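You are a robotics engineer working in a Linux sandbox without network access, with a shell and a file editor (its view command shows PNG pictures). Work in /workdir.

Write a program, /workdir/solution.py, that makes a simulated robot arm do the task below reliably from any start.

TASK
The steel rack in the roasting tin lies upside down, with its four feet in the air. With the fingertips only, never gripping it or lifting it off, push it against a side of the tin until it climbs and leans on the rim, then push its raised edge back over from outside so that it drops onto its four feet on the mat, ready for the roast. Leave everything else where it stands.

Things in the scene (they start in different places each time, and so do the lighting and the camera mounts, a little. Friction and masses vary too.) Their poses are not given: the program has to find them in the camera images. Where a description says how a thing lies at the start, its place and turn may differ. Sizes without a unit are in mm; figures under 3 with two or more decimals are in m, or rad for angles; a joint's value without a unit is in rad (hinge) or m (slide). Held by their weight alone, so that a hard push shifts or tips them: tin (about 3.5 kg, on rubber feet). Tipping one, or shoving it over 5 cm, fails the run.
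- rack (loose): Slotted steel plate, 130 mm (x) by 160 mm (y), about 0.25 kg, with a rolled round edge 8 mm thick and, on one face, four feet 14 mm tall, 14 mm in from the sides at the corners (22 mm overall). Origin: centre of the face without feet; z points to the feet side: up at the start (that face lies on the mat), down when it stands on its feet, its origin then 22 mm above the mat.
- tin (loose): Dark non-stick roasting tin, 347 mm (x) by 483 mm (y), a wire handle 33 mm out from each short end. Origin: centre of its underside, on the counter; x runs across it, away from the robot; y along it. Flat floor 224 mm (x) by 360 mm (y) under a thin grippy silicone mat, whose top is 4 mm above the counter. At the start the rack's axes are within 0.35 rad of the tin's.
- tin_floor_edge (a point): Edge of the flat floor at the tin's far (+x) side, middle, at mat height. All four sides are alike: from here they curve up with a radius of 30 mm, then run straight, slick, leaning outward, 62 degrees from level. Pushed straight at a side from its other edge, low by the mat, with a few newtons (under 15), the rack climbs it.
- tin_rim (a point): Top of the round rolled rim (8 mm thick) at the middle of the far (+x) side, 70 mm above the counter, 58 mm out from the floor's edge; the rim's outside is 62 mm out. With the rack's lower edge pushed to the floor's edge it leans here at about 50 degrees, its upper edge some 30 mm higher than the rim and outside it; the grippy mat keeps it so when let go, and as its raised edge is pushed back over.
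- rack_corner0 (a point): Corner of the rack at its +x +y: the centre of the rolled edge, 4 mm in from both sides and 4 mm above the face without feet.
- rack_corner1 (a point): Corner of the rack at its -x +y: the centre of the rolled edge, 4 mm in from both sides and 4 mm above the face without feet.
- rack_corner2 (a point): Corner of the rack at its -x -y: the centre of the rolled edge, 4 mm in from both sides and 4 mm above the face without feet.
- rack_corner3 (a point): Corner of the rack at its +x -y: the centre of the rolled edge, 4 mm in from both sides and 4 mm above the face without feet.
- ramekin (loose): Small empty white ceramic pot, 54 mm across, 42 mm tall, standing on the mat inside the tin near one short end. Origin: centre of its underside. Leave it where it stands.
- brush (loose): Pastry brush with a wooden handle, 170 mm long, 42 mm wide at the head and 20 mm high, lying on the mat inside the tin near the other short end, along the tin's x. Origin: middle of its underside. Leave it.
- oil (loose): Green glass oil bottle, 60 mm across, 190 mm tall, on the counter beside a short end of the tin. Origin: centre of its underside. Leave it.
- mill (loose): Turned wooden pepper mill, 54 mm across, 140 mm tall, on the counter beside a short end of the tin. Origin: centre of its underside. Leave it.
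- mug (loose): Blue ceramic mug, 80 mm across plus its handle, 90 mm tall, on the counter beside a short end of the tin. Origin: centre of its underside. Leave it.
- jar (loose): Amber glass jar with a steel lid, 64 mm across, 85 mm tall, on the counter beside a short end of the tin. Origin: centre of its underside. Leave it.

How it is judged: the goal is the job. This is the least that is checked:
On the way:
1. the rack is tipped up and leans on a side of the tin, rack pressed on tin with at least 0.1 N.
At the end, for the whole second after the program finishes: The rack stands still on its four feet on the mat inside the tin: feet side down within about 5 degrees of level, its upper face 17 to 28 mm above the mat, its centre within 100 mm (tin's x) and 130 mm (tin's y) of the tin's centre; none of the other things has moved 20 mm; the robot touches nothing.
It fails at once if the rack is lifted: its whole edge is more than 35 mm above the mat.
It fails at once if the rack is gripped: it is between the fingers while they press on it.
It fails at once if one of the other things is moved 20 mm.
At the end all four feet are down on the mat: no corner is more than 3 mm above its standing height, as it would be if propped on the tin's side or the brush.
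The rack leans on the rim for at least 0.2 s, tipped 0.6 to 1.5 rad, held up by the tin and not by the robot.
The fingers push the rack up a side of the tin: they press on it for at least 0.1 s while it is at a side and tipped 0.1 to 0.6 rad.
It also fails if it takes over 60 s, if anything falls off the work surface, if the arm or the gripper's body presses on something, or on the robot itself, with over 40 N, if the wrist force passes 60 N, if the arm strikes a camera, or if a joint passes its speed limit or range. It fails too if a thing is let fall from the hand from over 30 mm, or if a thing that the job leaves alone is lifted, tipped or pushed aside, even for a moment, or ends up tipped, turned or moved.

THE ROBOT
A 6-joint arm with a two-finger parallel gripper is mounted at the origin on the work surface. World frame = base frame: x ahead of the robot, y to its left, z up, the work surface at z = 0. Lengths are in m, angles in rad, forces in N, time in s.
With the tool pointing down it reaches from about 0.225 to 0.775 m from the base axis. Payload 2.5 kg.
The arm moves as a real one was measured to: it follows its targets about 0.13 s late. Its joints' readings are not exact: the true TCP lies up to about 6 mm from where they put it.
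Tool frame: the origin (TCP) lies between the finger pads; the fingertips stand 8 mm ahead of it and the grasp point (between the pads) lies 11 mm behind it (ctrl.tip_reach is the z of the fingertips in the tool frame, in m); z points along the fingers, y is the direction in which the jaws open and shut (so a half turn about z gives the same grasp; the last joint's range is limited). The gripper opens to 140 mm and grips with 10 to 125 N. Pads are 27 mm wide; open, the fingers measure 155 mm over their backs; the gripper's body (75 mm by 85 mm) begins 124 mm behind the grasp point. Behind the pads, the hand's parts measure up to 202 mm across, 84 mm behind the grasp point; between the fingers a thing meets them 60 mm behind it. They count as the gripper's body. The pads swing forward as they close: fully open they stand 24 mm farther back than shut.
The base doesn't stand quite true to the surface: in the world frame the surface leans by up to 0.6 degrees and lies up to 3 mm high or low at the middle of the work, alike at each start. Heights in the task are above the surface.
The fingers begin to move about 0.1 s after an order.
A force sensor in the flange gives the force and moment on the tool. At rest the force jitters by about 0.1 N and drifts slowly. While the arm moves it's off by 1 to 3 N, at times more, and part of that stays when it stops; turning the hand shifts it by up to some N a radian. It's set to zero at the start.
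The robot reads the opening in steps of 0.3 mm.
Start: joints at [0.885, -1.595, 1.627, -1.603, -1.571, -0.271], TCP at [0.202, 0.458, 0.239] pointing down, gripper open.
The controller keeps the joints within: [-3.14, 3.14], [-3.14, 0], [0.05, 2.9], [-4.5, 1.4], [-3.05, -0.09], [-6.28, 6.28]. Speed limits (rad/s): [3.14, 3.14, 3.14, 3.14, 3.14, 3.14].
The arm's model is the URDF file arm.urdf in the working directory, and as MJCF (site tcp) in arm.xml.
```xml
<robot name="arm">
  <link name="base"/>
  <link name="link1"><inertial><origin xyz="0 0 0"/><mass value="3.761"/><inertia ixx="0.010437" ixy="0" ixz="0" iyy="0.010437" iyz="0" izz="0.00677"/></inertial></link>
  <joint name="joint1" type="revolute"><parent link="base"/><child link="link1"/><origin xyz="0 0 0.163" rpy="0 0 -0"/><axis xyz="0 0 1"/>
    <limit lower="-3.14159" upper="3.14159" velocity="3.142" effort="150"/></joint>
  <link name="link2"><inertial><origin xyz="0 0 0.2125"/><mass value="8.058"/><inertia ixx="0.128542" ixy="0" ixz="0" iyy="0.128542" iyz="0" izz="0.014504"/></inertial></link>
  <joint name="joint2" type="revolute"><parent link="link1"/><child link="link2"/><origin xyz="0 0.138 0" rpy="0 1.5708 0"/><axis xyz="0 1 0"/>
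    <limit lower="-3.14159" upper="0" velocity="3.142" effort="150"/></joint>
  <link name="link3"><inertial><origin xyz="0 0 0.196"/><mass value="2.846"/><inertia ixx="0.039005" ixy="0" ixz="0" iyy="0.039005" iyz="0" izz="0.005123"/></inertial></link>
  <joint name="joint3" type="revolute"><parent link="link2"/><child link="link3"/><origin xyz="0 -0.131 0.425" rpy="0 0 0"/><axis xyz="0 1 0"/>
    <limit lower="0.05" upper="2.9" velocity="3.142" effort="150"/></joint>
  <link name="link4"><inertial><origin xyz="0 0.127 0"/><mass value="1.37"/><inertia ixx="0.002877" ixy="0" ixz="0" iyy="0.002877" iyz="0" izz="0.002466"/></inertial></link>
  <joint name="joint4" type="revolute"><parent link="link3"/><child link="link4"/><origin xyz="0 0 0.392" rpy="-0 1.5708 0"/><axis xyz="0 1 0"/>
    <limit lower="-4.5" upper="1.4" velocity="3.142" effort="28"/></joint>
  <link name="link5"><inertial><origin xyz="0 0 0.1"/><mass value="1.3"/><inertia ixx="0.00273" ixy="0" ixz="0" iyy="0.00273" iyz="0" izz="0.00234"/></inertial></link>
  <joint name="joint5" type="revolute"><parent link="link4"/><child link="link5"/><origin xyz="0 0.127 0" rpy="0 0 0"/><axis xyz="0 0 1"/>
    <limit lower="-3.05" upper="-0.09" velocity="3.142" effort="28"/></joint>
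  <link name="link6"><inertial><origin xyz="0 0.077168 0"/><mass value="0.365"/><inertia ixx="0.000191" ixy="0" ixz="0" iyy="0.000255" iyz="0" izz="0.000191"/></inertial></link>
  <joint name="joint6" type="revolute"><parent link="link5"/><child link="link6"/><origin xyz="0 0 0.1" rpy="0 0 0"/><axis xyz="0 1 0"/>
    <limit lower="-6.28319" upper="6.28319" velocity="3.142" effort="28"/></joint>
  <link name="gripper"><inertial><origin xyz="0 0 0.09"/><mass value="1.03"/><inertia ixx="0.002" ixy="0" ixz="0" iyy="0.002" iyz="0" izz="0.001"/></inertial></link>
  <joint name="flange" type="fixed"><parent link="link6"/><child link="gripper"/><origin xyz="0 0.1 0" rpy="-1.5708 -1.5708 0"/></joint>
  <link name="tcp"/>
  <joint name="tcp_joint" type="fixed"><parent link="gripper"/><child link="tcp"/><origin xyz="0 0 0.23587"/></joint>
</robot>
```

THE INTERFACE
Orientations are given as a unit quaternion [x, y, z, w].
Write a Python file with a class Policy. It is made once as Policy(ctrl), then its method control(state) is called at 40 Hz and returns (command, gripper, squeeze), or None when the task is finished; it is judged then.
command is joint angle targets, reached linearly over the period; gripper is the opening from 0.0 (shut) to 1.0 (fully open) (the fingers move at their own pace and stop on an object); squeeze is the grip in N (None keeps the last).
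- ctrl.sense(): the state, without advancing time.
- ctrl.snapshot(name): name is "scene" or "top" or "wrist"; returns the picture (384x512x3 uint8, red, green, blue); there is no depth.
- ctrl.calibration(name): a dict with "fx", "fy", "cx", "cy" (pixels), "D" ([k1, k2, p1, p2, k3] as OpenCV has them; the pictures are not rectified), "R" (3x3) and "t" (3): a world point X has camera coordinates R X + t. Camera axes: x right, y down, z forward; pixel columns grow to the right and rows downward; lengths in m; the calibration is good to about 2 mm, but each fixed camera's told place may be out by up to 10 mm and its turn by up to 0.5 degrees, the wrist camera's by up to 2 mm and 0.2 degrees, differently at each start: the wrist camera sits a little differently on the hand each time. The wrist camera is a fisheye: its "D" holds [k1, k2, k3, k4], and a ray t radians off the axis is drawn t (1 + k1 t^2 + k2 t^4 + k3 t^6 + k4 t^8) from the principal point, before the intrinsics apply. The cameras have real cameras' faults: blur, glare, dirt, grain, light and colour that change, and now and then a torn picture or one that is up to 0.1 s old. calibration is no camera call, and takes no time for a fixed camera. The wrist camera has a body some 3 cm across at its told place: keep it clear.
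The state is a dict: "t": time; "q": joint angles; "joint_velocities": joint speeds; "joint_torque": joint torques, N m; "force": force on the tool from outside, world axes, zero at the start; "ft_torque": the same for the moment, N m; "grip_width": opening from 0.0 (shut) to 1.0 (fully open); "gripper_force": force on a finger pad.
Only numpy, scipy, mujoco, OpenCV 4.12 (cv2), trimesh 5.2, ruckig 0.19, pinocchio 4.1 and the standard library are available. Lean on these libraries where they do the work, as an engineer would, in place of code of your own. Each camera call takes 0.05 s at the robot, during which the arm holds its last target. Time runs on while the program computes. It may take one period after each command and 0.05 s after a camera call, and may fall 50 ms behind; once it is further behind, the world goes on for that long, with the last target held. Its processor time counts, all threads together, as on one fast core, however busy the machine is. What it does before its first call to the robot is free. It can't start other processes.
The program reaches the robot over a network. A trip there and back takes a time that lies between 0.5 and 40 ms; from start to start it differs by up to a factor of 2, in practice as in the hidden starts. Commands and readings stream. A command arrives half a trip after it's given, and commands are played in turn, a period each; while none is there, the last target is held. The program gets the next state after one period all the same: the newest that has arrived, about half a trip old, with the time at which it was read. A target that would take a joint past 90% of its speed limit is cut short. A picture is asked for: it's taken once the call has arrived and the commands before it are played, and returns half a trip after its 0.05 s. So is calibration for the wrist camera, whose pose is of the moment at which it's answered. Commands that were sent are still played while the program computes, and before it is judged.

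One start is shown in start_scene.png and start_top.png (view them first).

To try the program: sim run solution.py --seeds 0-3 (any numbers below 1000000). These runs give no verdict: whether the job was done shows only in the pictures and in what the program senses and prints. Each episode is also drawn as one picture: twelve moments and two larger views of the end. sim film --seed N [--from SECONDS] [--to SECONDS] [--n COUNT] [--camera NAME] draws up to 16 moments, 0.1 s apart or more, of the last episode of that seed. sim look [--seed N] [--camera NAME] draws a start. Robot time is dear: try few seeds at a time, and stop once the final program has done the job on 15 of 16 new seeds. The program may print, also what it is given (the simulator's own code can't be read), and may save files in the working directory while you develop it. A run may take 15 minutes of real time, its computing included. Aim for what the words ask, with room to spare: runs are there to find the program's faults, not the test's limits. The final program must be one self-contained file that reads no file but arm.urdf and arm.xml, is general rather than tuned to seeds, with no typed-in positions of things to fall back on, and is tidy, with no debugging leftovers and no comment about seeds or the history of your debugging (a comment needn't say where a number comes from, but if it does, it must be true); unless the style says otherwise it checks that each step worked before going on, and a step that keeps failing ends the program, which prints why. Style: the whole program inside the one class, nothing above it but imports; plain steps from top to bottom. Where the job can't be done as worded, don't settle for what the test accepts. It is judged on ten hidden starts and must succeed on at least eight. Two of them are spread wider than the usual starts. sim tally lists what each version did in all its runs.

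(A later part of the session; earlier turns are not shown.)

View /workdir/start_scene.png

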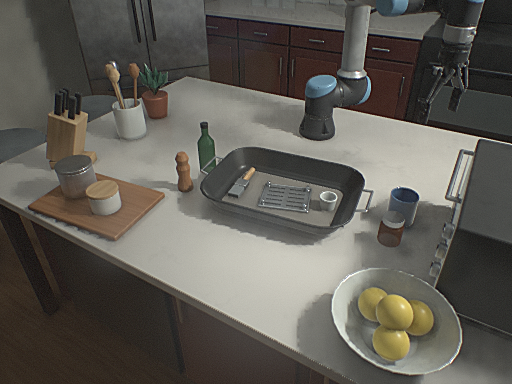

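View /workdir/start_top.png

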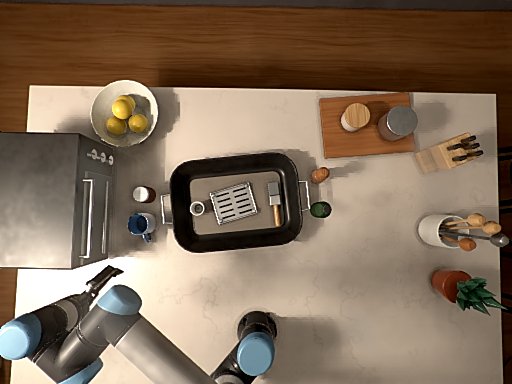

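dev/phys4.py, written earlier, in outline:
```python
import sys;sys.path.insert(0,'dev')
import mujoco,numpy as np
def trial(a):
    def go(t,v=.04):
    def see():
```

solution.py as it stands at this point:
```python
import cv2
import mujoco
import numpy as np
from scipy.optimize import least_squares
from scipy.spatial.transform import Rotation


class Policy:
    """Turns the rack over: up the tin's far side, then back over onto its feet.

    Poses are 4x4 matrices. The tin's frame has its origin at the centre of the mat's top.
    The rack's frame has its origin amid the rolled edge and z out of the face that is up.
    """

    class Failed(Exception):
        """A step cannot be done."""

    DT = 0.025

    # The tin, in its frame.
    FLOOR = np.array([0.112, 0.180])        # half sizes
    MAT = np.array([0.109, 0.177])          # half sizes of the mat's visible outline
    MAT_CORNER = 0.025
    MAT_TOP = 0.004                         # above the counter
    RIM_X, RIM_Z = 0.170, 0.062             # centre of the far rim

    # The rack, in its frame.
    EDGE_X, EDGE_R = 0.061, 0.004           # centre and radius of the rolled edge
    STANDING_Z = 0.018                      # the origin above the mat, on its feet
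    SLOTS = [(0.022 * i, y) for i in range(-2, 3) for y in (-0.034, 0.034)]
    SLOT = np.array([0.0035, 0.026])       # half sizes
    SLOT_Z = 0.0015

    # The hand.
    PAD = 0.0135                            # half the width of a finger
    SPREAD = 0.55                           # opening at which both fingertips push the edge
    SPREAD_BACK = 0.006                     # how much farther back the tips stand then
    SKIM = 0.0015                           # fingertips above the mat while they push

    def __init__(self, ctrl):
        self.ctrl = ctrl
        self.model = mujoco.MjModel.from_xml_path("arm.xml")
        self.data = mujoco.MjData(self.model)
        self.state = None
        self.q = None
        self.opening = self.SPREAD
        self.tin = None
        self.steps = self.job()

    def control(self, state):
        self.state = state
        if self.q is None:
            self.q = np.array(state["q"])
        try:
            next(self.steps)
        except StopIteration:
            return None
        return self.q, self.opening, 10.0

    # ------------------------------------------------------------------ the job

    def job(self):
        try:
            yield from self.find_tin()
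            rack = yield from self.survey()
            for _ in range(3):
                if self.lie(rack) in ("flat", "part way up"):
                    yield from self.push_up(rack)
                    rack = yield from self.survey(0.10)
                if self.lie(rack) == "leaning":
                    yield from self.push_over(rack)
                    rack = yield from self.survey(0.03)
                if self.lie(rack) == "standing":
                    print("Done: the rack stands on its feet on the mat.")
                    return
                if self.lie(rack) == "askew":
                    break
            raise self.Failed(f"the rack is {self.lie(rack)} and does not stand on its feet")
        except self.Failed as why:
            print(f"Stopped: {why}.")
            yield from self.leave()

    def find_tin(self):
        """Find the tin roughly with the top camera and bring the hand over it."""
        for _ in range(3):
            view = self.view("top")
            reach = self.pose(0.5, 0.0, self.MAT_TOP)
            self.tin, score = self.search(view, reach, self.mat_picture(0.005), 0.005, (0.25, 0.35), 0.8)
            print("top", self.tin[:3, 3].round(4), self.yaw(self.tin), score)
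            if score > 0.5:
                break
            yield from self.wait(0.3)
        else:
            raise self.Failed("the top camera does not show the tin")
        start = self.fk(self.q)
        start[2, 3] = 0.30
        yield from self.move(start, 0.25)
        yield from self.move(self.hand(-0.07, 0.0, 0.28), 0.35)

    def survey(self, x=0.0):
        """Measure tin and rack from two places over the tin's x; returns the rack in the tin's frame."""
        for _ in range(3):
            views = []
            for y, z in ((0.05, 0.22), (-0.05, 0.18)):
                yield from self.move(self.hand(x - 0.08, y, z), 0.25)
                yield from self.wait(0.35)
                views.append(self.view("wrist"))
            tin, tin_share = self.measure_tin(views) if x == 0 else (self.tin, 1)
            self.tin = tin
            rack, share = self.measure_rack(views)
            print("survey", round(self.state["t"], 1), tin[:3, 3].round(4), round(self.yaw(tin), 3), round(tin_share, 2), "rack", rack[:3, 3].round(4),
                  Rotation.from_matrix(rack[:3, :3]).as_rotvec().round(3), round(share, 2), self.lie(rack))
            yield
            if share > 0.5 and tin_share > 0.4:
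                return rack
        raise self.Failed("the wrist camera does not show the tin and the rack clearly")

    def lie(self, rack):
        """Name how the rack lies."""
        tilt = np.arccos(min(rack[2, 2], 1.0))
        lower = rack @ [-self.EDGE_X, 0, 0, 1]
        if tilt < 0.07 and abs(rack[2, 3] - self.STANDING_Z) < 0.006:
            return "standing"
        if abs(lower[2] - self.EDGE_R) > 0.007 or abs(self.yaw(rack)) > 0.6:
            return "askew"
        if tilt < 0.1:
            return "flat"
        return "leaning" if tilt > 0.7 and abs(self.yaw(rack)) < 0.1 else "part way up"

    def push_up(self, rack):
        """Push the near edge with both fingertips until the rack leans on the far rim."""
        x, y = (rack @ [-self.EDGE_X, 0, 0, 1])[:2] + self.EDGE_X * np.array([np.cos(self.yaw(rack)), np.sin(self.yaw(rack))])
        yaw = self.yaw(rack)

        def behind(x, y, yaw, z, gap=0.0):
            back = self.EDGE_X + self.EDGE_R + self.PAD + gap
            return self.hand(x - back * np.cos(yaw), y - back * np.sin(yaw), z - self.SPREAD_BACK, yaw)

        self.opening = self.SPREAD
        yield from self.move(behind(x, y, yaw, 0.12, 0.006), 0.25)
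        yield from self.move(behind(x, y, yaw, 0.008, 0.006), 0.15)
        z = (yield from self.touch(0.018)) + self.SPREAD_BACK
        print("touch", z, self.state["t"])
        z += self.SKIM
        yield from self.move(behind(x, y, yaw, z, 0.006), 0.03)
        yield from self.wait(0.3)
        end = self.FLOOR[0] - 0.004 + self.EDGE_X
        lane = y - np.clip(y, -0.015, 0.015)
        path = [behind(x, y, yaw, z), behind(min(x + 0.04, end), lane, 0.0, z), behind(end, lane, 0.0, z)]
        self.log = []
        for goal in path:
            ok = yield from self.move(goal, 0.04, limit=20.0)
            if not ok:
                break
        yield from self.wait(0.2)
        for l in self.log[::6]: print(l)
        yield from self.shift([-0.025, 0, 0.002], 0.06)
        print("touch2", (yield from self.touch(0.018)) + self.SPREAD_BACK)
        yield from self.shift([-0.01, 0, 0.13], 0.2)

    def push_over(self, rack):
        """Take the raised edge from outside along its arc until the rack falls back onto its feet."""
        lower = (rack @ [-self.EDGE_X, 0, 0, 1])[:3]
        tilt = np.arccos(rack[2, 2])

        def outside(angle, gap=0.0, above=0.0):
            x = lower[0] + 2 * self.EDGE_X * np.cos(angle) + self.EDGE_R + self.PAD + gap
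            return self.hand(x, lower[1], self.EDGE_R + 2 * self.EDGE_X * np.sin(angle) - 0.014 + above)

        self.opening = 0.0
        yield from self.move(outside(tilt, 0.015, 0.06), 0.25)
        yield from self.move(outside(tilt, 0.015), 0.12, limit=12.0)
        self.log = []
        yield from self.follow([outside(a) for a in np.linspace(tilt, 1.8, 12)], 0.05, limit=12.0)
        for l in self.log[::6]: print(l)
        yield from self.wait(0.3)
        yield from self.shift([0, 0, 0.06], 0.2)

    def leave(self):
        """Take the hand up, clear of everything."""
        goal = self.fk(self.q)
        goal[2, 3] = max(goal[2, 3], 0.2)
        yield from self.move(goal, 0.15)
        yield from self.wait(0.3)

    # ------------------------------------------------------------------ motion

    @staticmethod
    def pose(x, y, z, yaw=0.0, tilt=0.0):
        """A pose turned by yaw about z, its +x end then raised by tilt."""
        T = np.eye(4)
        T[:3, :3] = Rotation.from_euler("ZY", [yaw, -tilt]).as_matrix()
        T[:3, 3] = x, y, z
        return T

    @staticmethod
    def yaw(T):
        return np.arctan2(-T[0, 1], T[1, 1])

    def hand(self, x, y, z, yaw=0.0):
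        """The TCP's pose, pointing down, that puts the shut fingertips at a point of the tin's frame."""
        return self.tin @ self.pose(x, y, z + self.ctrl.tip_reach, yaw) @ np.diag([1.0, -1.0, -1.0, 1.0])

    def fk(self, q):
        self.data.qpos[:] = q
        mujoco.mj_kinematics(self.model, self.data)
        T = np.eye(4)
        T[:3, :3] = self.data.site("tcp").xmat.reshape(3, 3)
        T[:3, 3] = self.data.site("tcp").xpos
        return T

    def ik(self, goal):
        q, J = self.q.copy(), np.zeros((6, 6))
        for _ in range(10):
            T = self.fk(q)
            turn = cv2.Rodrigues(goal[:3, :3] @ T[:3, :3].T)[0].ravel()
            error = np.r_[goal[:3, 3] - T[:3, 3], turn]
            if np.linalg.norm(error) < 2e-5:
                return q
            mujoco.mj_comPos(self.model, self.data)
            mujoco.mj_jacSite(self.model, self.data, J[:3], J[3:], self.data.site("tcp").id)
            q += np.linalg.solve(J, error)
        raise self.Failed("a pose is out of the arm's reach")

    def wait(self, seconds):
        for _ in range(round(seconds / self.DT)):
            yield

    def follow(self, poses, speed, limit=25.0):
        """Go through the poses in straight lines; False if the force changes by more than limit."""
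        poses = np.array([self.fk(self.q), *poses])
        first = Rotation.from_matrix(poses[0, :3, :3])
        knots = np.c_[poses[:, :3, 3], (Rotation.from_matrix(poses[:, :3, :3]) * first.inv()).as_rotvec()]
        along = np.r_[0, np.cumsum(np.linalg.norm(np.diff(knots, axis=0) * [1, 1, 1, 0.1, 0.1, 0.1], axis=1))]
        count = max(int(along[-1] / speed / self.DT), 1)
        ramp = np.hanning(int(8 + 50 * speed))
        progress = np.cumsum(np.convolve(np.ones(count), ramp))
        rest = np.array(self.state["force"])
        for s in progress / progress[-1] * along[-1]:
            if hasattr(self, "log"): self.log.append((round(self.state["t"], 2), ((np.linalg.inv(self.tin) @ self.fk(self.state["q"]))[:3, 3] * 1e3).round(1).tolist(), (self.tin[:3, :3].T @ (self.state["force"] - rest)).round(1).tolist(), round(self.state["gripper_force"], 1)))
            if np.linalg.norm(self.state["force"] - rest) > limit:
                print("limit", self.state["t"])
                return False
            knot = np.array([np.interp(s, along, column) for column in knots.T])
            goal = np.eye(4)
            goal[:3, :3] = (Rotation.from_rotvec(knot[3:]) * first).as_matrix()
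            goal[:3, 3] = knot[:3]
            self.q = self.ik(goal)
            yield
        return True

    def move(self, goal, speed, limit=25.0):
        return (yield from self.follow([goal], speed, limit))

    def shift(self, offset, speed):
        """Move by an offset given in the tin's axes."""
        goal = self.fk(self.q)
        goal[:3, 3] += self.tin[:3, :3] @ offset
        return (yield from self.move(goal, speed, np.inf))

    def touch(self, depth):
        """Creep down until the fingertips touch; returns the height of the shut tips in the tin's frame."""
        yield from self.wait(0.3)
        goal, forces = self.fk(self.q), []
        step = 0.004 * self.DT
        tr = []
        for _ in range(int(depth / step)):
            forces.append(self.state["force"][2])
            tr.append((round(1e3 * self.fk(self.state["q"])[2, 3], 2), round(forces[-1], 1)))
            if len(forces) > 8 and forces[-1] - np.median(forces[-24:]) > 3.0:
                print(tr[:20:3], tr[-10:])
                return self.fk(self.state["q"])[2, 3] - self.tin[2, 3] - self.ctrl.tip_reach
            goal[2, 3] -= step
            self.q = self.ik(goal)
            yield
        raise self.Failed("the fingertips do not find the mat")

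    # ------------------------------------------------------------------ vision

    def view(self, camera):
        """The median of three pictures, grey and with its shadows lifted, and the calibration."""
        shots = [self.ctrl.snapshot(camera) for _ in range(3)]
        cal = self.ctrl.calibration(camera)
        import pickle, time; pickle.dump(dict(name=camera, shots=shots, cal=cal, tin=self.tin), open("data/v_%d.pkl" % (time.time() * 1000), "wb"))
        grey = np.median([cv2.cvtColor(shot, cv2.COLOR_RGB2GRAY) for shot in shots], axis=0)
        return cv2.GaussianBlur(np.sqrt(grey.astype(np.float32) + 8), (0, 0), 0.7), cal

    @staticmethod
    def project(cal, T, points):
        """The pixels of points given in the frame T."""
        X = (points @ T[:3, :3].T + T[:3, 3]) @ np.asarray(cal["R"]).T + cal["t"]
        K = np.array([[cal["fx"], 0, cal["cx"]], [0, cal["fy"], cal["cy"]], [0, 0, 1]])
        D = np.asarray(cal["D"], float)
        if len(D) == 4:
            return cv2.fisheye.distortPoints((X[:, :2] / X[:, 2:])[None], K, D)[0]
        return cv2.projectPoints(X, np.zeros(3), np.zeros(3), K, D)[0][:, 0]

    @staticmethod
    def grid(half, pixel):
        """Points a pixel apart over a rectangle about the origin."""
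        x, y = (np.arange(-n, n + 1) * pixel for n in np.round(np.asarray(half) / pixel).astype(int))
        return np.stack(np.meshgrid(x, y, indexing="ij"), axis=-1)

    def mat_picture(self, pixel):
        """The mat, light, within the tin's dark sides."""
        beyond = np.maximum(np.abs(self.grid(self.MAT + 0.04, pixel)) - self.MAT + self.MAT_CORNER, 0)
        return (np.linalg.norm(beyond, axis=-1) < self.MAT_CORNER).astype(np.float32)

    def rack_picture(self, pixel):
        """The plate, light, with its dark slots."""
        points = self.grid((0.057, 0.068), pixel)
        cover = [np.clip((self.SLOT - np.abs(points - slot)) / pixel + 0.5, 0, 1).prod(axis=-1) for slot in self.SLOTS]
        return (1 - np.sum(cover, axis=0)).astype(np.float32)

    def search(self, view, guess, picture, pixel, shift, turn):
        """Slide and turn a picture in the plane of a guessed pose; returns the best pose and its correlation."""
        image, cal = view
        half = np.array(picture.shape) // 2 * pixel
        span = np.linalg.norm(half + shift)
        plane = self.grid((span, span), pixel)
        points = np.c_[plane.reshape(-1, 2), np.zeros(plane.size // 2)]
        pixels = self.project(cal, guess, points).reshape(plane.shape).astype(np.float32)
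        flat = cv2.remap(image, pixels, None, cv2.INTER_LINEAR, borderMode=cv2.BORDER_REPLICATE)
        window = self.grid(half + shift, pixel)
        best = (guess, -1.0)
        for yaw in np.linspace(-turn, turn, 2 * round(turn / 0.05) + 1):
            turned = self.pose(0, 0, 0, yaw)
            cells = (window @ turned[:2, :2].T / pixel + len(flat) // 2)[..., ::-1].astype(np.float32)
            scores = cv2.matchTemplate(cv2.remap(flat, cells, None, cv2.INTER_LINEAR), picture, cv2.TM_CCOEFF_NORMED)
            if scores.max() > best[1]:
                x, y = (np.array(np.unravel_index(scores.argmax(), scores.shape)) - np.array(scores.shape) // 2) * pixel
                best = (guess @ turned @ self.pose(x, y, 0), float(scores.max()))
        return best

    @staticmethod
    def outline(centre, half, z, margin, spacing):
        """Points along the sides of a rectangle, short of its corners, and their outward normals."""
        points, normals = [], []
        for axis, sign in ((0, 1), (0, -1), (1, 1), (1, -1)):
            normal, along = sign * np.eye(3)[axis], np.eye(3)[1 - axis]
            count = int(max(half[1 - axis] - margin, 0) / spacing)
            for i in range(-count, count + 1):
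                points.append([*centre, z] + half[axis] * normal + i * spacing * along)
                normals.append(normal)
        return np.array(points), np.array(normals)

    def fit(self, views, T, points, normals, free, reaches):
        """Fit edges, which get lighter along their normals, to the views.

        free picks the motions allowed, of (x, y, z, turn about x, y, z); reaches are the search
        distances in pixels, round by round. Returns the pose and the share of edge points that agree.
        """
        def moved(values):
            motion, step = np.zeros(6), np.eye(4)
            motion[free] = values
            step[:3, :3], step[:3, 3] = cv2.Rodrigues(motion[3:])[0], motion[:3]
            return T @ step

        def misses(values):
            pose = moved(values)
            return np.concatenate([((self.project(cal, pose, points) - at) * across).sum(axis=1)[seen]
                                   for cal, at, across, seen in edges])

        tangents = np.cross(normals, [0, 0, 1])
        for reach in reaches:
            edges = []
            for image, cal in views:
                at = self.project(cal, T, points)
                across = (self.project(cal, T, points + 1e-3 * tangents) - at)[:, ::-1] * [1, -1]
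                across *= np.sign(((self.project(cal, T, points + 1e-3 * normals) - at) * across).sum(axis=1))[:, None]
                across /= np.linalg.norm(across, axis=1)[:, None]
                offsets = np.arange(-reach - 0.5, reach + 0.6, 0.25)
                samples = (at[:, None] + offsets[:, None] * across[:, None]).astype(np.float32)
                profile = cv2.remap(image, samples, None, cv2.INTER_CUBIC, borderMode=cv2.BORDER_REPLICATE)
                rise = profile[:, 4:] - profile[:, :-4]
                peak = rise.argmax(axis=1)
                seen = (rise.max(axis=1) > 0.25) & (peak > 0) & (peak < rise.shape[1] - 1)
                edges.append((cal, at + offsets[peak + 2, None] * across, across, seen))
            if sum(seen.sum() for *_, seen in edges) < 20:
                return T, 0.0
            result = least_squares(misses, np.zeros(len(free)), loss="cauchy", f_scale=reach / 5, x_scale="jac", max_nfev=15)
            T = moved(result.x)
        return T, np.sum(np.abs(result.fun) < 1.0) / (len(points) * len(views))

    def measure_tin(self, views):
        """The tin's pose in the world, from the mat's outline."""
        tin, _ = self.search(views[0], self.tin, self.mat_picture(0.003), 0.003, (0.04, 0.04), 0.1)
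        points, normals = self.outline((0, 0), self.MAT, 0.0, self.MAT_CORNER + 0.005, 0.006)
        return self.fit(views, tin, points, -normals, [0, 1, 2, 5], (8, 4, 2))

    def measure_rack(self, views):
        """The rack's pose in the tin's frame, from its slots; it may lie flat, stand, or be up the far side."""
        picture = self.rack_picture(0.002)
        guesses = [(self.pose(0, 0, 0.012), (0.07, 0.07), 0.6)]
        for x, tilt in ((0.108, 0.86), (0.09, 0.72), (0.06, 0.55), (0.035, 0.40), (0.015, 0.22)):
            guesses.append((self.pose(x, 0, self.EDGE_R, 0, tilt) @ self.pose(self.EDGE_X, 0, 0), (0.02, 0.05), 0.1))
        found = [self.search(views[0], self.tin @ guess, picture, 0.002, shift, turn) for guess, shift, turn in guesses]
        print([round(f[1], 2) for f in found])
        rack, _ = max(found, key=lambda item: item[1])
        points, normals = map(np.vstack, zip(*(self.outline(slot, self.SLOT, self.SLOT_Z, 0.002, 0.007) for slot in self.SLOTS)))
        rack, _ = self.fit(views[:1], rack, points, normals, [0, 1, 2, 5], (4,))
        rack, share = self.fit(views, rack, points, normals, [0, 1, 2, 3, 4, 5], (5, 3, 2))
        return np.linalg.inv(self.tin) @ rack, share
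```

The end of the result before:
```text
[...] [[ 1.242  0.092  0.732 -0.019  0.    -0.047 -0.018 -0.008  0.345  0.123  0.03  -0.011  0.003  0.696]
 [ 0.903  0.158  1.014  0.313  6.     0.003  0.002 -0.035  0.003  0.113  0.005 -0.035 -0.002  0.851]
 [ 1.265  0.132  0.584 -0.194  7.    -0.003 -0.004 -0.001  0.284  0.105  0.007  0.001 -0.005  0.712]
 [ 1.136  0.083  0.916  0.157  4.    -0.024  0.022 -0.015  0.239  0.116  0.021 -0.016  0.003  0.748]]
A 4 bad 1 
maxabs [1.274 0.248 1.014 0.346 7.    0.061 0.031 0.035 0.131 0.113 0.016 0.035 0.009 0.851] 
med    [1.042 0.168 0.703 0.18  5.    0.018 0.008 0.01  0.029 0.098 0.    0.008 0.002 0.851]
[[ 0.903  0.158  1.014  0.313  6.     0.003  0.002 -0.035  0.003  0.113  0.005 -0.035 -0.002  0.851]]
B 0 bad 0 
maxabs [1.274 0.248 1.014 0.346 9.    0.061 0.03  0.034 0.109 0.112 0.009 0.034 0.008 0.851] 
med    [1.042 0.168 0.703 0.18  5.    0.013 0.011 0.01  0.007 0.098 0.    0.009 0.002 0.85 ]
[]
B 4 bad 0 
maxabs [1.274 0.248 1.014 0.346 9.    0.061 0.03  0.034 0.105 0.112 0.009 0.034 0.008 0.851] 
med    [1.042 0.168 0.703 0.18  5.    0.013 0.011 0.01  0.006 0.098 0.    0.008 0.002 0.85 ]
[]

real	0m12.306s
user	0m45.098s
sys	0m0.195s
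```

```bash
cd /workdir; cp solution.py dev/v1.py; python - <<'E'
s=open('solution.py').read()
vision=s[s.index('    @staticmethod\n    def project'):s.index('    def measure_tin')]
head='''import cv2
import mujoco
import numpy as np
from scipy.optimize import least_squares
from scipy.spatial.transform import Rotation


class Policy:
    """Turns the rack over: up the tin's far side, then back over onto its feet.

    The fingers stay shut, and the back of one fingertip does the pushing.
    Poses are 4x4 matrices. The tin's frame has its origin at the centre of the mat's top.
    The rack's frame has its origin amid the rolled edge and z out of the face that is up.
    """

    class Failed(Exception):
        """A step cannot be done."""

    DT = 0.025

    # The tin, in its frame.
    FLOOR_X = 0.112                         # where the far side begins to curve up
    MAT = np.array([0.110, 0.178])          # half sizes of the mat's visible outline
    MAT_CORNER = 0.025
    MAT_TOP = 0.004                         # above the counter

    # The rack, in its frame.
    EDGE_X, EDGE_R = 0.061, 0.004           # centre and radius of the rolled edge
    STANDING_Z = 0.018                      # the origin above the mat when on its feet
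    SLOTS = [(0.022 * i, y) for i in range(-2, 3) for y in (-0.034, 0.034)]
    SLOT = np.array([0.0035, 0.026])        # half sizes
    SLOT_Z = 0.0015

    # The hand.
    FINGER = 0.0075                         # thickness of a fingertip
    SKIM = 0.002                            # fingertips above the mat while they push

    def __init__(self, ctrl):
        self.ctrl = ctrl
        self.model = mujoco.MjModel.from_xml_path("arm.xml")
        self.data = mujoco.MjData(self.model)
        self.state = None
        self.q = None                       # joint targets
        self.twist = np.zeros(6)            # what the joints' readings are short of
        self.tin = None                     # in the world
        self.side = 0                       # the camera is towards the tin's +y (1), -y (-1) or +x (0)
        self.steps = self.job()

    def control(self, state):
        self.state = state
        if self.q is None:
            self.q = np.array(state["q"])
        try:
            next(self.steps)
        except StopIteration:
            return None
        return self.q, 0.0, 10.0

    # ------------------------------------------------------------------ the job

    def job(self):
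        try:
            yield from self.find_tin()
            yield from self.calibrate()
            rack = yield from self.look(-0.07, -0.06, 0.22)
            self.side = -1 if self.yaw(rack) > 0 else 1
            for _ in range(3):
                if self.lie(rack) in ("flat", "part way up") and self.state["t"] < 38:
                    rack = yield from self.square_up(rack)
                    yield from self.push_up(rack)
                    rack = yield from self.look(0.06, -0.06 * self.side, 0.19)
                if self.lie(rack) == "leaning" and self.state["t"] < 50:
                    yield from self.push_over(rack)
                    rack = yield from self.look(0.04, -0.06 * self.side, 0.19)
                if self.lie(rack) == "standing":
                    print("Done: the rack stands on its feet on the mat.")
                    return
            raise self.Failed(f"the rack is {self.lie(rack)}, and no try or time is left for it")
        except self.Failed as why:
            print(f"Stopped: {why}.")
            yield from self.rise(0.2)
            yield from self.wait(0.3)

    def find_tin(self):
        """Find the tin roughly with the top camera, within the arm's reach, and bring the hand over it."""
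        for _ in range(3):
            workspace = self.pose(0.5, 0.0, self.MAT_TOP)
            self.tin, score = self.search(self.view("top"), workspace, self.mat_picture(0.005), 0.005, (0.25, 0.35), 0.8)
            if score > 0.55:
                break
            yield from self.wait(0.3)
        else:
            raise self.Failed("the top camera does not show the tin")
        yield from self.rise(0.29)
        yield from self.move(self.hand(-0.07, 0.06, 0.27), 0.4)

    def calibrate(self):
        """Find the last joint's offset: the one with which the tin is in the same place from two viewpoints."""
        hands, offsets = [], []
        for y in (0.06, -0.06):
            yield from self.look(-0.07, y, 0.22)
            hands.append(complex(*self.fk(self.q)[:2, 3]))
            offsets.append(complex(*self.tin[:2, 3]) - hands[-1])
        twist = -np.angle((hands[1] - hands[0]) / (offsets[0] - offsets[1]))
        print("twist", twist, abs((hands[1] - hands[0]) / (offsets[0] - offsets[1])))
        if abs(twist) > 0.15:
            raise self.Failed("two views of the tin do not agree")
        self.twist[5] = twist

    def look(self, x, y, z):
        """Measure tin and rack from a place over the tin; returns the rack in the tin's frame."""
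        for retry in range(3):
            yield from self.move(self.hand(x - 0.015 * retry, y, z + 0.025 * retry), 0.25)
            yield from self.wait(0.35)
            view = self.view("wrist")
            tin, tin_share = self.measure_tin(view)
            if tin_share > 0.35:
                self.tin = tin
            rack, rack_share = self.measure_rack(view, self.rack_guesses())
            print("look", round(self.state["t"], 1), tin[:3, 3].round(4), round(self.yaw(tin), 3), round(tin_share, 2), "rack", rack[:3, 3].round(4),
                  Rotation.from_matrix(rack[:3, :3]).as_rotvec().round(3), round(rack_share, 2), self.lie(rack))
            yield
            if tin_share > 0.35 and rack_share > 0.5:
                return rack
        raise self.Failed("the wrist camera does not show the tin and the rack clearly")

    def lie(self, rack):
        """Name how the rack lies."""
        if self.tilt(rack) < 0.08 and abs(rack[2, 3] - self.STANDING_Z) < 0.007:
            return "standing"
        if abs(self.near_edge(rack)[2] - self.EDGE_R) > 0.008 or abs(self.yaw(rack)) > 0.6:
            return "askew"
        if self.tilt(rack) < 0.1:
            return "flat"
        return "leaning" if self.tilt(rack) > 0.7 and abs(self.yaw(rack)) < 0.1 else "part way up"

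    def square_up(self, rack):
        """Feel for the mat behind the rack, then nudge its trailing corner until it is square to the tin."""
        sign = np.sign(self.yaw(rack))
        turned = abs(self.yaw(rack)) > 0.04 and self.lie(rack) == "flat"
        for along in sign * np.linspace(0.055 if turned else 0.0, 0.0, 6):
            tip = np.linalg.inv(self.tin) @ self.behind(rack, along, 0.006, 0.0)
            if tip[0, 3] > 0.002 - self.FLOOR_X:
                break
        else:
            raise self.Failed("there is no room for the fingertips behind the rack")
        yield from self.move(self.behind(rack, along, 0.006, 0.10), 0.3)
        if not (yield from self.move(self.behind(rack, along, 0.006, 0.007), 0.12, 12.0)):
            raise self.Failed("the fingertips met something on the way down")
        yield from self.touch_mat()
        yield from self.move(self.behind(rack, along, 0.006, self.SKIM), 0.05)
        if not turned:
            return rack
        yield from self.move(self.behind(rack, along, 0.0, self.SKIM), 0.04)
        for _ in range(10):
            x, y = (np.linalg.inv(self.tin) @ self.fk(self.q))[:2, 3]
            stroke = np.clip(0.12 * abs(self.yaw(rack)), 0.004, 0.018)
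            sideways = sign * np.clip(0.3 - sign * rack[1, 3] / 0.03, 0.0, 0.7)     # keeps it to the tin's middle
            free = yield from self.move(self.hand(x + stroke, y + sideways * stroke, self.SKIM, self.yaw(rack)), 0.05, 20.0)
            rack = yield from self.track(rack)
            if not free or sign * self.yaw(rack) < 0.025 or self.tilt(rack) > 0.2:
                break
        yield from self.shift([-0.007, 0, 0], 0.05)
        return (yield from self.track(rack))

    def track(self, rack):
        """Measure the rack again from where the hand is, after a small push."""
        for _ in range(3):
            yield from self.wait(0.2)
            found, share = self.measure_rack(self.view("wrist", 1), [(rack, (0.025, 0.02), 0.2)])
            print("track", round(self.state["t"], 1), found[:3, 3].round(4), Rotation.from_matrix(found[:3, :3]).as_rotvec().round(3), round(share, 2))
            if share > 0.5:
                return found
        raise self.Failed("the wrist camera lost the rack while squaring it up")

    def push_up(self, rack):
        """Push the middle of the near edge to the floor's far edge, so that the rack climbs onto the rim."""
        yield from self.move(self.behind(rack, 0.0, 0.006, self.SKIM), 0.1)
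        x, y, _ = self.near_edge(rack)
        end = self.FLOOR_X - 0.004 - self.EDGE_R - self.FINGER
        self.log = []
        free = yield from self.follow([self.behind(rack, 0.0, 0.0, self.SKIM), self.hand(min(x + 0.01, end), y, self.SKIM),
                                       self.hand(end, y, self.SKIM)], 0.035, 20.0)
        print(self.log[::8]); print("max", np.abs([l[2] for l in self.log]).max(0))
        if not free:
            print("The rack stuck on its way up.")
        yield from self.wait(0.15)
        yield from self.shift([-0.025, 0, 0.002], 0.06)
        yield from self.touch_mat()
        yield from self.rise(0.12)

    def push_over(self, rack):
        """Take the raised edge from outside along its arc until the rack falls back onto its feet."""
        x, y, _ = self.near_edge(rack)
        width, tilt = 2 * self.EDGE_X, self.tilt(rack)

        def outside(angle, gap=0.0, above=0.0):
            return self.hand(x + width * np.cos(angle) + self.EDGE_R + self.FINGER + gap, y,
                             self.EDGE_R + width * np.sin(angle) - 0.012 + above)

        yield from self.move(outside(tilt, 0.015, 0.06), 0.25)
        if not (yield from self.move(outside(tilt, 0.015), 0.1, 12.0)):
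            raise self.Failed("the fingertips met something outside the rim")
        self.log = []
        if not (yield from self.follow([outside(angle) for angle in np.linspace(tilt, 1.8, 12)], 0.05, 12.0)):
            print("The rack stuck on its way over.")
        print(self.log[::8]); print("max", np.abs([l[2] for l in self.log]).max(0))
        yield from self.wait(0.3)
        yield from self.rise(0.17)

    # ------------------------------------------------------------------ geometry

    @staticmethod
    def pose(x, y, z, yaw=0.0, tilt=0.0):
        """A pose turned by yaw about z, its +x end then raised by tilt."""
        T = np.eye(4)
        T[:3, :3] = Rotation.from_euler("ZY", [yaw, -tilt]).as_matrix()
        T[:3, 3] = x, y, z
        return T

    @staticmethod
    def yaw(T):
        return np.arctan2(-T[0, 1], T[1, 1])

    @staticmethod
    def tilt(T):
        return np.arccos(min(T[2, 2], 1.0))

    def near_edge(self, rack):
        """The middle of the rack's edge that is towards the robot."""
        return (rack @ [-self.EDGE_X, 0, 0, 1])[:3]

    def hand(self, x, y, z, yaw=0.0):
        """The TCP's pose, pointing down, that puts the fingertips at a point of the tin's frame."""
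        tcp = self.pose(x, y, z + self.ctrl.tip_reach, yaw + self.side * np.pi / 2)
        return self.tin @ tcp @ np.diag([1.0, -1.0, -1.0, 1.0])

    def behind(self, rack, along, gap, z):
        """The TCP's pose with the fingertip a gap short of the near edge, some way along it from its middle."""
        edge = self.pose(*self.near_edge(rack), self.yaw(rack))
        x, y = (edge @ [-self.EDGE_R - self.FINGER - gap, along, 0, 1])[:2]
        return self.hand(x, y, z, self.yaw(rack))

    def fk(self, q):
        self.data.qpos[:] = q + self.twist
        mujoco.mj_kinematics(self.model, self.data)
        T = np.eye(4)
        T[:3, :3] = self.data.site("tcp").xmat.reshape(3, 3)
        T[:3, 3] = self.data.site("tcp").xpos
        return T

    def ik(self, goal):
        q, J = self.q.copy(), np.zeros((6, 6))
        for _ in range(10):
            T = self.fk(q)
            turn = Rotation.from_matrix(goal[:3, :3] @ T[:3, :3].T).as_rotvec()
            error = np.r_[goal[:3, 3] - T[:3, 3], turn]
            if np.linalg.norm(error) < 1e-5:
                return q
            mujoco.mj_comPos(self.model, self.data)
            mujoco.mj_jacSite(self.model, self.data, J[:3], J[3:], self.data.site("tcp").id)
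            q += np.linalg.solve(J, error)
        raise self.Failed("a pose is out of the arm's reach")

    # ------------------------------------------------------------------ motion

    def wait(self, seconds):
        for _ in range(round(seconds / self.DT)):
            yield

    def follow(self, poses, speed, limit=np.inf):
        """Go through the poses in straight lines. If the force changes by over limit, stop and return False."""
        poses = np.array([self.fk(self.q), *poses])
        turns = Rotation.from_matrix(poses[:, :3, :3])
        knots = np.c_[poses[:, :3, 3], (turns * turns[0].inv()).as_rotvec()]
        lengths = np.linalg.norm(np.diff(knots, axis=0) * [1, 1, 1, 0.2, 0.2, 0.2], axis=1)
        along = np.r_[0, np.cumsum(lengths)]
        cruise = np.ones(max(round(along[-1] / speed / self.DT), 1))
        progress = np.cumsum(np.convolve(cruise, np.hanning(int(6 + 45 * speed))))
        rest = np.array(self.state["force"])
        for distance in progress / progress[-1] * along[-1]:
            if hasattr(self, "log"): self.log.append((round(self.state["t"], 1), ((np.linalg.inv(self.tin) @ self.fk(self.state["q"]))[:3:2, 3] * 1e3).round(1).tolist(), (self.tin[:3, :3].T @ (self.state["force"] - rest)).round(1).tolist()))
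            if np.linalg.norm(self.state["force"] - rest) > limit:
                self.q = np.array(self.state["q"])
                return False
            knot = np.array([np.interp(distance, along, column) for column in knots.T])
            goal = np.eye(4)
            goal[:3, :3] = (Rotation.from_rotvec(knot[3:]) * turns[0]).as_matrix()
            goal[:3, 3] = knot[:3]
            self.q = self.ik(goal)
            yield
        return True

    def move(self, goal, speed, limit=np.inf):
        return (yield from self.follow([goal], speed, limit))

    def shift(self, offset, speed):
        """Move by an offset given in the tin's axes."""
        goal = self.fk(self.q)
        goal[:3, 3] += self.tin[:3, :3] @ offset
        yield from self.move(goal, speed)

    def rise(self, height):
        """Go straight up until the TCP is at least this high."""
        goal = self.fk(self.q)
        goal[2, 3] = max(goal[2, 3], height)
        yield from self.move(goal, 0.25)

    def touch_mat(self):
        """Creep down until the fingertips touch the mat, and take its height from there."""
        yield from self.wait(0.25)
        goal, forces, step = self.fk(self.q), [], 0.0035 * self.DT
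        for _ in range(round(0.016 / step)):
            forces.append(self.state["force"][2])
            if forces[-1] - np.median(forces[-24:]) > 2.5:
                print("touch", round(self.state["t"], 1), self.fk(self.state["q"])[2, 3] - self.ctrl.tip_reach - self.tin[2, 3], forces[-1] - np.median(forces[-24:]))
                self.tin[2, 3] = self.fk(self.state["q"])[2, 3] - self.ctrl.tip_reach
                self.q = np.array(self.state["q"])
                return
            goal[2, 3] -= step
            self.q = self.ik(goal)
            yield
        raise self.Failed("the fingertips do not find the mat")

    # ------------------------------------------------------------------ vision

    def view(self, camera, count=3):
        """The median of some pictures, grey and with its shadows lifted, and the camera's calibration."""
        shots = [self.ctrl.snapshot(camera) for _ in range(count)]
        cal = dict(self.ctrl.calibration(camera))
        if camera == "wrist":
            untwist = self.fk(self.q - self.twist) @ np.linalg.inv(self.fk(self.q))
            pose = np.c_[cal["R"], cal["t"]] @ untwist
            cal["R"], cal["t"] = pose[:, :3], pose[:, 3]
        import pickle, time; self.id = getattr(self, "id", int(time.time() * 1000)); pickle.dump(dict(name=camera, shots=shots, cal=cal, tin=self.tin), open("data/v_%d_%05.1f.pkl" % (self.id, self.state["t"]), "wb"))
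        grey = np.median([cv2.cvtColor(shot, cv2.COLOR_RGB2GRAY) for shot in shots], axis=0)
        return cv2.GaussianBlur(np.sqrt(grey.astype(np.float32) + 8), (0, 0), 0.7), cal

'''
tail='''    def fit(self, view, T, points, normals, free, reaches):
        """Fit edges, which get lighter along their normals, to a view.

        free picks the motions allowed, of (x, y, z, turn about x, y, z); reaches are the search
        distances in pixels, round by round. Returns the pose and the share of edge points that agree.
        """
        image, cal = view

        def moved(values):
            motion, step = np.zeros(6), np.eye(4)
            motion[free] = values
            step[:3, :3], step[:3, 3] = Rotation.from_rotvec(motion[3:]).as_matrix(), motion[:3]
            return T @ step

        def misses(values):
            return ((self.project(cal, moved(values), points) - edge) * across).sum(axis=1)[seen]

        for reach in reaches:
            at = self.project(cal, T, points)
            across = (self.project(cal, T, points + 1e-3 * np.cross(normals, [0, 0, 1])) - at)[:, ::-1] * [1, -1]
            across *= np.sign(((self.project(cal, T, points + 1e-3 * normals) - at) * across).sum(axis=1))[:, None]
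            across /= np.linalg.norm(across, axis=1)[:, None]
            offsets = np.arange(-reach - 0.5, reach + 0.6, 0.25)
            samples = (at[:, None] + offsets[:, None] * across[:, None]).astype(np.float32)
            profile = cv2.remap(image, samples, None, cv2.INTER_CUBIC, borderMode=cv2.BORDER_REPLICATE)
            rise = profile[:, 4:] - profile[:, :-4]
            peak = rise.argmax(axis=1)
            edge = at + offsets[peak + 2, None] * across
            seen = (rise.max(axis=1) > 0.2) & (peak > 0) & (peak < rise.shape[1] - 1)
            if seen.sum() < 20:
                return T, 0.0
            result = least_squares(misses, np.zeros(len(free)), loss="cauchy", f_scale=reach / 5, x_scale="jac", max_nfev=15)
            T = moved(result.x)
        return T, np.sum(np.abs(result.fun) < 1.0) / len(points)

    def measure_tin(self, view):
        """The tin's pose in the world, from the mat's outline."""
        tin, _ = self.search(view, self.tin, self.mat_picture(0.003), 0.003, (0.04, 0.04), 0.1)
        points, normals = self.outline((0, 0), self.MAT, 0.0, self.MAT_CORNER + 0.005, 0.006)
        return self.fit(view, tin, points, -normals, [0, 1, 2, 5], (8, 4, 2))

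    def rack_guesses(self):
        """Where to search for the rack, and how widely: anywhere on the floor, or at stages of its climb."""
        guesses = [(self.pose(0, 0, 0.011), (0.07, 0.07), 0.6)]
        for x, tilt in ((0.108, 0.86), (0.09, 0.72), (0.06, 0.55), (0.035, 0.40), (0.015, 0.22)):
            guesses.append((self.pose(x, 0, self.EDGE_R, 0, tilt) @ self.pose(self.EDGE_X, 0, 0), (0.02, 0.05), 0.1))
        return guesses

    def measure_rack(self, view, guesses):
        """The rack's pose in the tin's frame, from its slots."""
        picture = self.rack_picture(0.002)
        found = [self.search(view, self.tin @ guess, picture, 0.002, shift, turn) for guess, shift, turn in guesses]
        rack, _ = max(found, key=lambda item: item[1])
        slots = [self.outline(slot, self.SLOT, self.SLOT_Z, 0.002, 0.007) for slot in self.SLOTS]
        points, normals = map(np.vstack, zip(*slots))
        rack, _ = self.fit(view, rack, points, normals, [0, 1, 2, 5], (4,))
        rack, share = self.fit(view, rack, points, normals, [0, 1, 2, 3, 4, 5], (4, 3, 2))
        return np.linalg.inv(self.tin) @ rack, share
'''
open('solution.py','w').write(head+vision[:vision.index('    def fit')]+tail)
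E
mkdir data/old; mv data/v_* data/old; sim run solution.py --seeds 2
```

```text
seed 2: ran (24.99 s, 0.37 s of it while the program computed)
  peaks (forces smoothed over 0.04 s; joint_speed as a share of its limit): {'wrist_N': 19.23, 'joint_speed': 0.4}
  printed:
    look 3.8 [0.5181 0.0441 0.0042] -0.26 0.93 rack [0.0109 0.0066 0.004 ] [ 0.004 -0.006 -0.267] 1.0 flat
    look 5.5 [0.514  0.0448 0.0036] -0.26 0.95 rack [0.011 0.007 0.004] [-0.003 -0.003 -0.267] 1.0 flat
    twist 0.031803189546310236 1.0039604479873259
    look 6.6 [0.5153 0.0423 0.0035] -0.293 0.95 rack [0.011  0.0068 0.0041] [-0.006  0.001 -0.265] 1.0 flat
    touch 12.0 -0.0004797980387353743 2.643395715245094
    track 13.3 [0.0252 0.0066 0.0055] [-0.    -0.013 -0.149] 1.0
    track 14.5 [0.0377 0.0063 0.0057] [-0.004 -0.01  -0.037] 1.0
    track 15.4 [0.0402 0.0064 0.0056] [ 0.002 -0.011 -0.013] 1.0
    track 16.1 [0.04   0.0064 0.0055] [-0.002 -0.012 -0.015] 0.99
    [(17.0, [-38.6, 10.0], [0.0, 0.0, 0.0]), (17.2, [-38.1, 10.0], [-1.4, -0.7, 0.7]), (17.4, [-32.6, 10.0], [-4.8, -0.3, 1.9]), (17.6, [-26.2, 9.9], [-5.7, -0.2, 5.1]), (17.8, [-19.2, 9.9], [-6.7, -0.8, 4.6]), (18.0, [-12.3, 9.9], [-7.6, -1.1, 5.3]), (18.2, [-5.4, 9.8], [-6.5, -0.2, 4.7])]
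    max [17.6  1.7 12.7]
    The rack stuck on its way up.
    touch 20.4 0.0002683382925826039 3.4604637025407494
    look 22.5 [0.521  0.0459 0.0109] -0.292 0.55 rack [0.0686 0.0017 0.0013] [ 0.001 -0.087  0.   ] 1.0 askew
    Stopped: the rack is askew, and no try or time is left for it.
seed 2 drawn, picture: /workdir/pics/film_7_2.png
1 run
```

```bash
cd /workdir; cat > dev/mont.py <<'E'
import pickle,glob,cv2,numpy as np,sys
ids=sorted({f.split('_')[1] for f in glob.glob('data/v_*.pkl')}); i=ids[int(sys.argv[1]) if len(sys.argv)>1 else -1]
ims=[pickle.load(open(f,'rb'))['shots'][0][...,::-1] for f in sorted(glob.glob(f'data/v_{i}_*'))][1:]
while len(ims)%4: ims.append(ims[0]*0)
cv2.imwrite('pics/a.png',np.vstack([np.hstack(ims[i:i+4]) for i in range(0,len(ims),4)]))
E
python dev/mont.py; sim film --seed 2 --from 17 --to 20 --n 6 --camera wrist
```

View /workdir/pics/a.png

```text
picture: /workdir/pics/part_0_2.png
```

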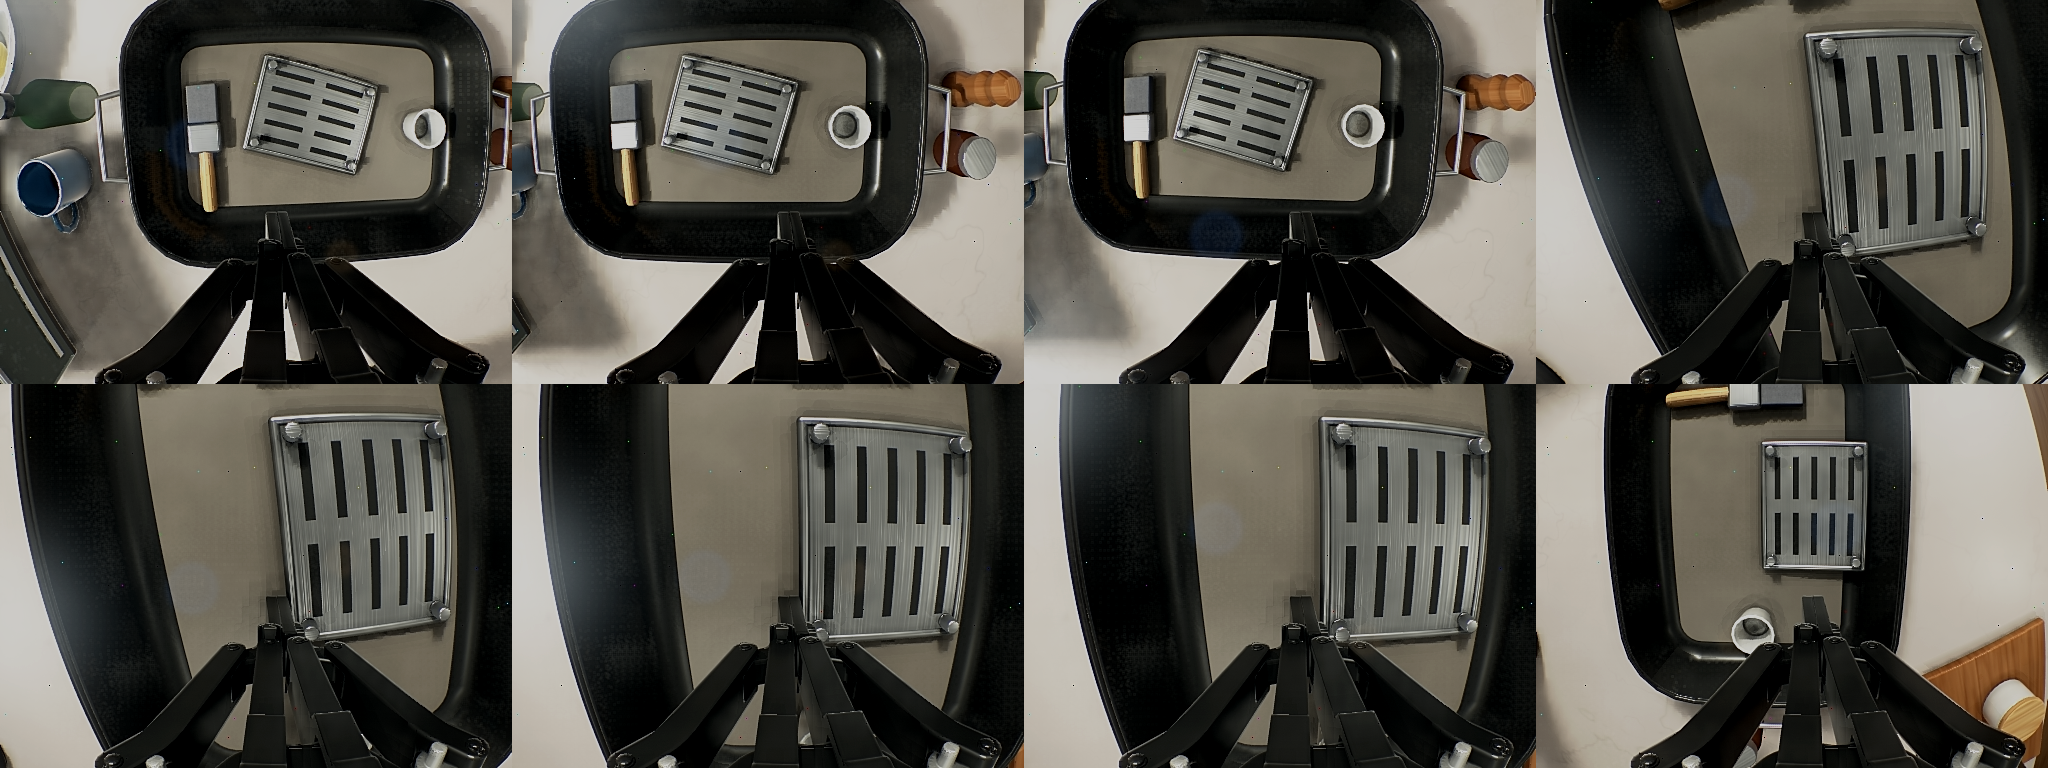

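```bash
cd /workdir; cat > dev/p5.py <<'E'
import sys;sys.path.insert(0,'dev')
from phys4 import *
def t(a):
    mm,mf,mw,imp,prof,v=a
    m=model(mm,mw,mf,.0075,.0135);m.opt.impratio=imp;m.opt.timestep=.002;d=mujoco.MjData(m);d.qpos[:3]=[.03,0,0]
    z=lambda x:np.interp(x,[-.045,-.015,.015,.097],prof)*1e-3
    d.qpos[7:]=d.ctrl[:]=[-.045,0,z(-.045),0];F=[]
    for x in np.arange(-.045,.097,v*.01):
        d.ctrl[0]=x;d.ctrl[2]=z(x);mujoco.mj_step(m,d,5);F.append(d.actuator_force[0])
    F=np.convolve(F,np.ones(8)/8,'same')[10:]
    return f'{a} {[round(float(f.max())) for f in np.array_split(F,10)]} tilt {pose(d)[2]:.2f}'
if __name__=='__main__':
    from multiprocessing import Pool
    A=[(mm,mf,mw,imp,p,v) for mm,mf,mw in((1,1,.2),(1.2,1.2,.25)) for imp in(10,50) for v in(.035,.015) for p in((2,1.6,1.2,.2),(1,1,1,1),(.6,.6,2,2),(.6,1,2,3))]
    print('\n'.join(Pool(4).map(t,A)))
E
python dev/p5.py
```

```text
(1, 1, 0.2, 10, (2, 1.6, 1.2, 0.2), 0.035) [2, 1, 2, 2, 2, 4, 9, 18, 22, 24] tilt 0.84
(1, 1, 0.2, 10, (1, 1, 1, 1), 0.035) [3, 1, 2, 3, 1, 2, 3, 11, 14, 16] tilt 0.84
(1, 1, 0.2, 10, (0.6, 0.6, 2, 2), 0.035) [3, 1, 0, 2, 1, 2, 2, 10, 13, 15] tilt 0.85
(1, 1, 0.2, 10, (0.6, 1, 2, 3), 0.035) [3, 1, 2, 1, 0, 1, 1, 2, 3, 3] tilt 0.85
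(1, 1, 0.2, 10, (2, 1.6, 1.2, 0.2), 0.015) [7, 8, 4, 3, 6, 9, 12, 15, 16, 16] tilt 0.85
(1, 1, 0.2, 10, (1, 1, 1, 1), 0.015) [6, 7, 3, 2, 3, 7, 10, 11, 13, 13] tilt 0.85
(1, 1, 0.2, 10, (0.6, 0.6, 2, 2), 0.015) [6, 7, 1, 2, 3, 6, 10, 10, 13, 13] tilt 0.85
(1, 1, 0.2, 10, (0.6, 1, 2, 3), 0.015) [3, 5, 2, 2, 2, 4, 7, 9, 9, 9] tilt 0.85
(1, 1, 0.2, 50, (2, 1.6, 1.2, 0.2), 0.035) [3, 2, 2, 1, 2, 6, 15, 22, 35, 44] tilt 0.84
(1, 1, 0.2, 50, (1, 1, 1, 1), 0.035) [3, 2, 0, 0, 0, 2, 7, 15, 22, 31] tilt 0.84
(1, 1, 0.2, 50, (0.6, 0.6, 2, 2), 0.035) [3, 2, 0, -1, 1, 2, 4, 15, 25, 35] tilt 0.84
(1, 1, 0.2, 50, (0.6, 1, 2, 3), 0.035) [2, 0, 0, 2, 1, 1, 2, 5, 11, 17] tilt 0.84
(1, 1, 0.2, 50, (2, 1.6, 1.2, 0.2), 0.015) [10, 12, 4, 4, 6, 14, 23, 28, 33, 38] tilt 0.84
(1, 1, 0.2, 50, (1, 1, 1, 1), 0.015) [6, 8, 3, 3, 3, 8, 17, 23, 27, 31] tilt 0.84
(1, 1, 0.2, 50, (0.6, 0.6, 2, 2), 0.015) [6, 8, 2, 2, 3, 8, 16, 23, 27, 32] tilt 0.84
(1, 1, 0.2, 50, (0.6, 1, 2, 3), 0.015) [6, 6, 2, 2, 2, 5, 11, 17, 22, 25] tilt 0.85
(1.2, 1.2, 0.25, 10, (2, 1.6, 1.2, 0.2), 0.035) [7, 7, 2, 2, 2, 4, 14, 24, 32, 37] tilt 0.84
(1.2, 1.2, 0.25, 10, (1, 1, 1, 1), 0.035) [3, 2, 0, 1, 3, 2, 2, 10, 19, 22] tilt 0.84
(1.2, 1.2, 0.25, 10, (0.6, 0.6, 2, 2), 0.035) [3, 2, -1, 0, -1, 2, 2, 2, 11, 14] tilt 0.85
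(1.2, 1.2, 0.25, 10, (0.6, 1, 2, 3), 0.035) [1, 0, -1, 0, -2, 2, 1, 3, 2, 1] tilt 0.85
(1.2, 1.2, 0.25, 10, (2, 1.6, 1.2, 0.2), 0.015) [7, 10, 3, 4, 9, 13, 18, 20, 20, 20] tilt 0.85
(1.2, 1.2, 0.25, 10, (1, 1, 1, 1), 0.015) [6, 6, 2, 2, 1, 8, 13, 16, 17, 18] tilt 0.85
(1.2, 1.2, 0.25, 10, (0.6, 0.6, 2, 2), 0.015) [6, 6, 2, 2, 1, 7, 13, 15, 17, 17] tilt 0.85
(1.2, 1.2, 0.25, 10, (0.6, 1, 2, 3), 0.015) [5, 4, 4, 2, 1, 5, 8, 11, 11, 11] tilt 0.85
(1.2, 1.2, 0.25, 50, (2, 1.6, 1.2, 0.2), 0.035) [8, 11, 10, 10, 6, 15, 32, 50, 75, 85] tilt 0.82
(1.2, 1.2, 0.25, 50, (1, 1, 1, 1), 0.035) [5, 4, 2, 3, 2, 3, 6, 24, 39, 55] tilt 0.83
(1.2, 1.2, 0.25, 50, (0.6, 0.6, 2, 2), 0.035) [5, 4, -1, 0, -2, 2, 7, 21, 38, 49] tilt 0.83
(1.2, 1.2, 0.25, 50, (0.6, 1, 2, 3), 0.035) [3, 2, 0, 0, 2, 2, 1, 1, 3, 3] tilt 0.85
(1.2, 1.2, 0.25, 50, (2, 1.6, 1.2, 0.2), 0.015) [12, 20, 17, 15, 24, 35, 45, 55, 58, 60] tilt 0.84
(1.2, 1.2, 0.25, 50, (1, 1, 1, 1), 0.015) [8, 12, 8, 3, 1, 8, 15, 31, 42, 47] tilt 0.84
(1.2, 1.2, 0.25, 50, (0.6, 0.6, 2, 2), 0.015) [8, 12, 8, 2, 1, 9, 23, 35, 44, 48] tilt 0.84
(1.2, 1.2, 0.25, 50, (0.6, 1, 2, 3), 0.015) [4, 5, 2, 2, 1, 5, 17, 27, 36, 40] tilt 0.84
```

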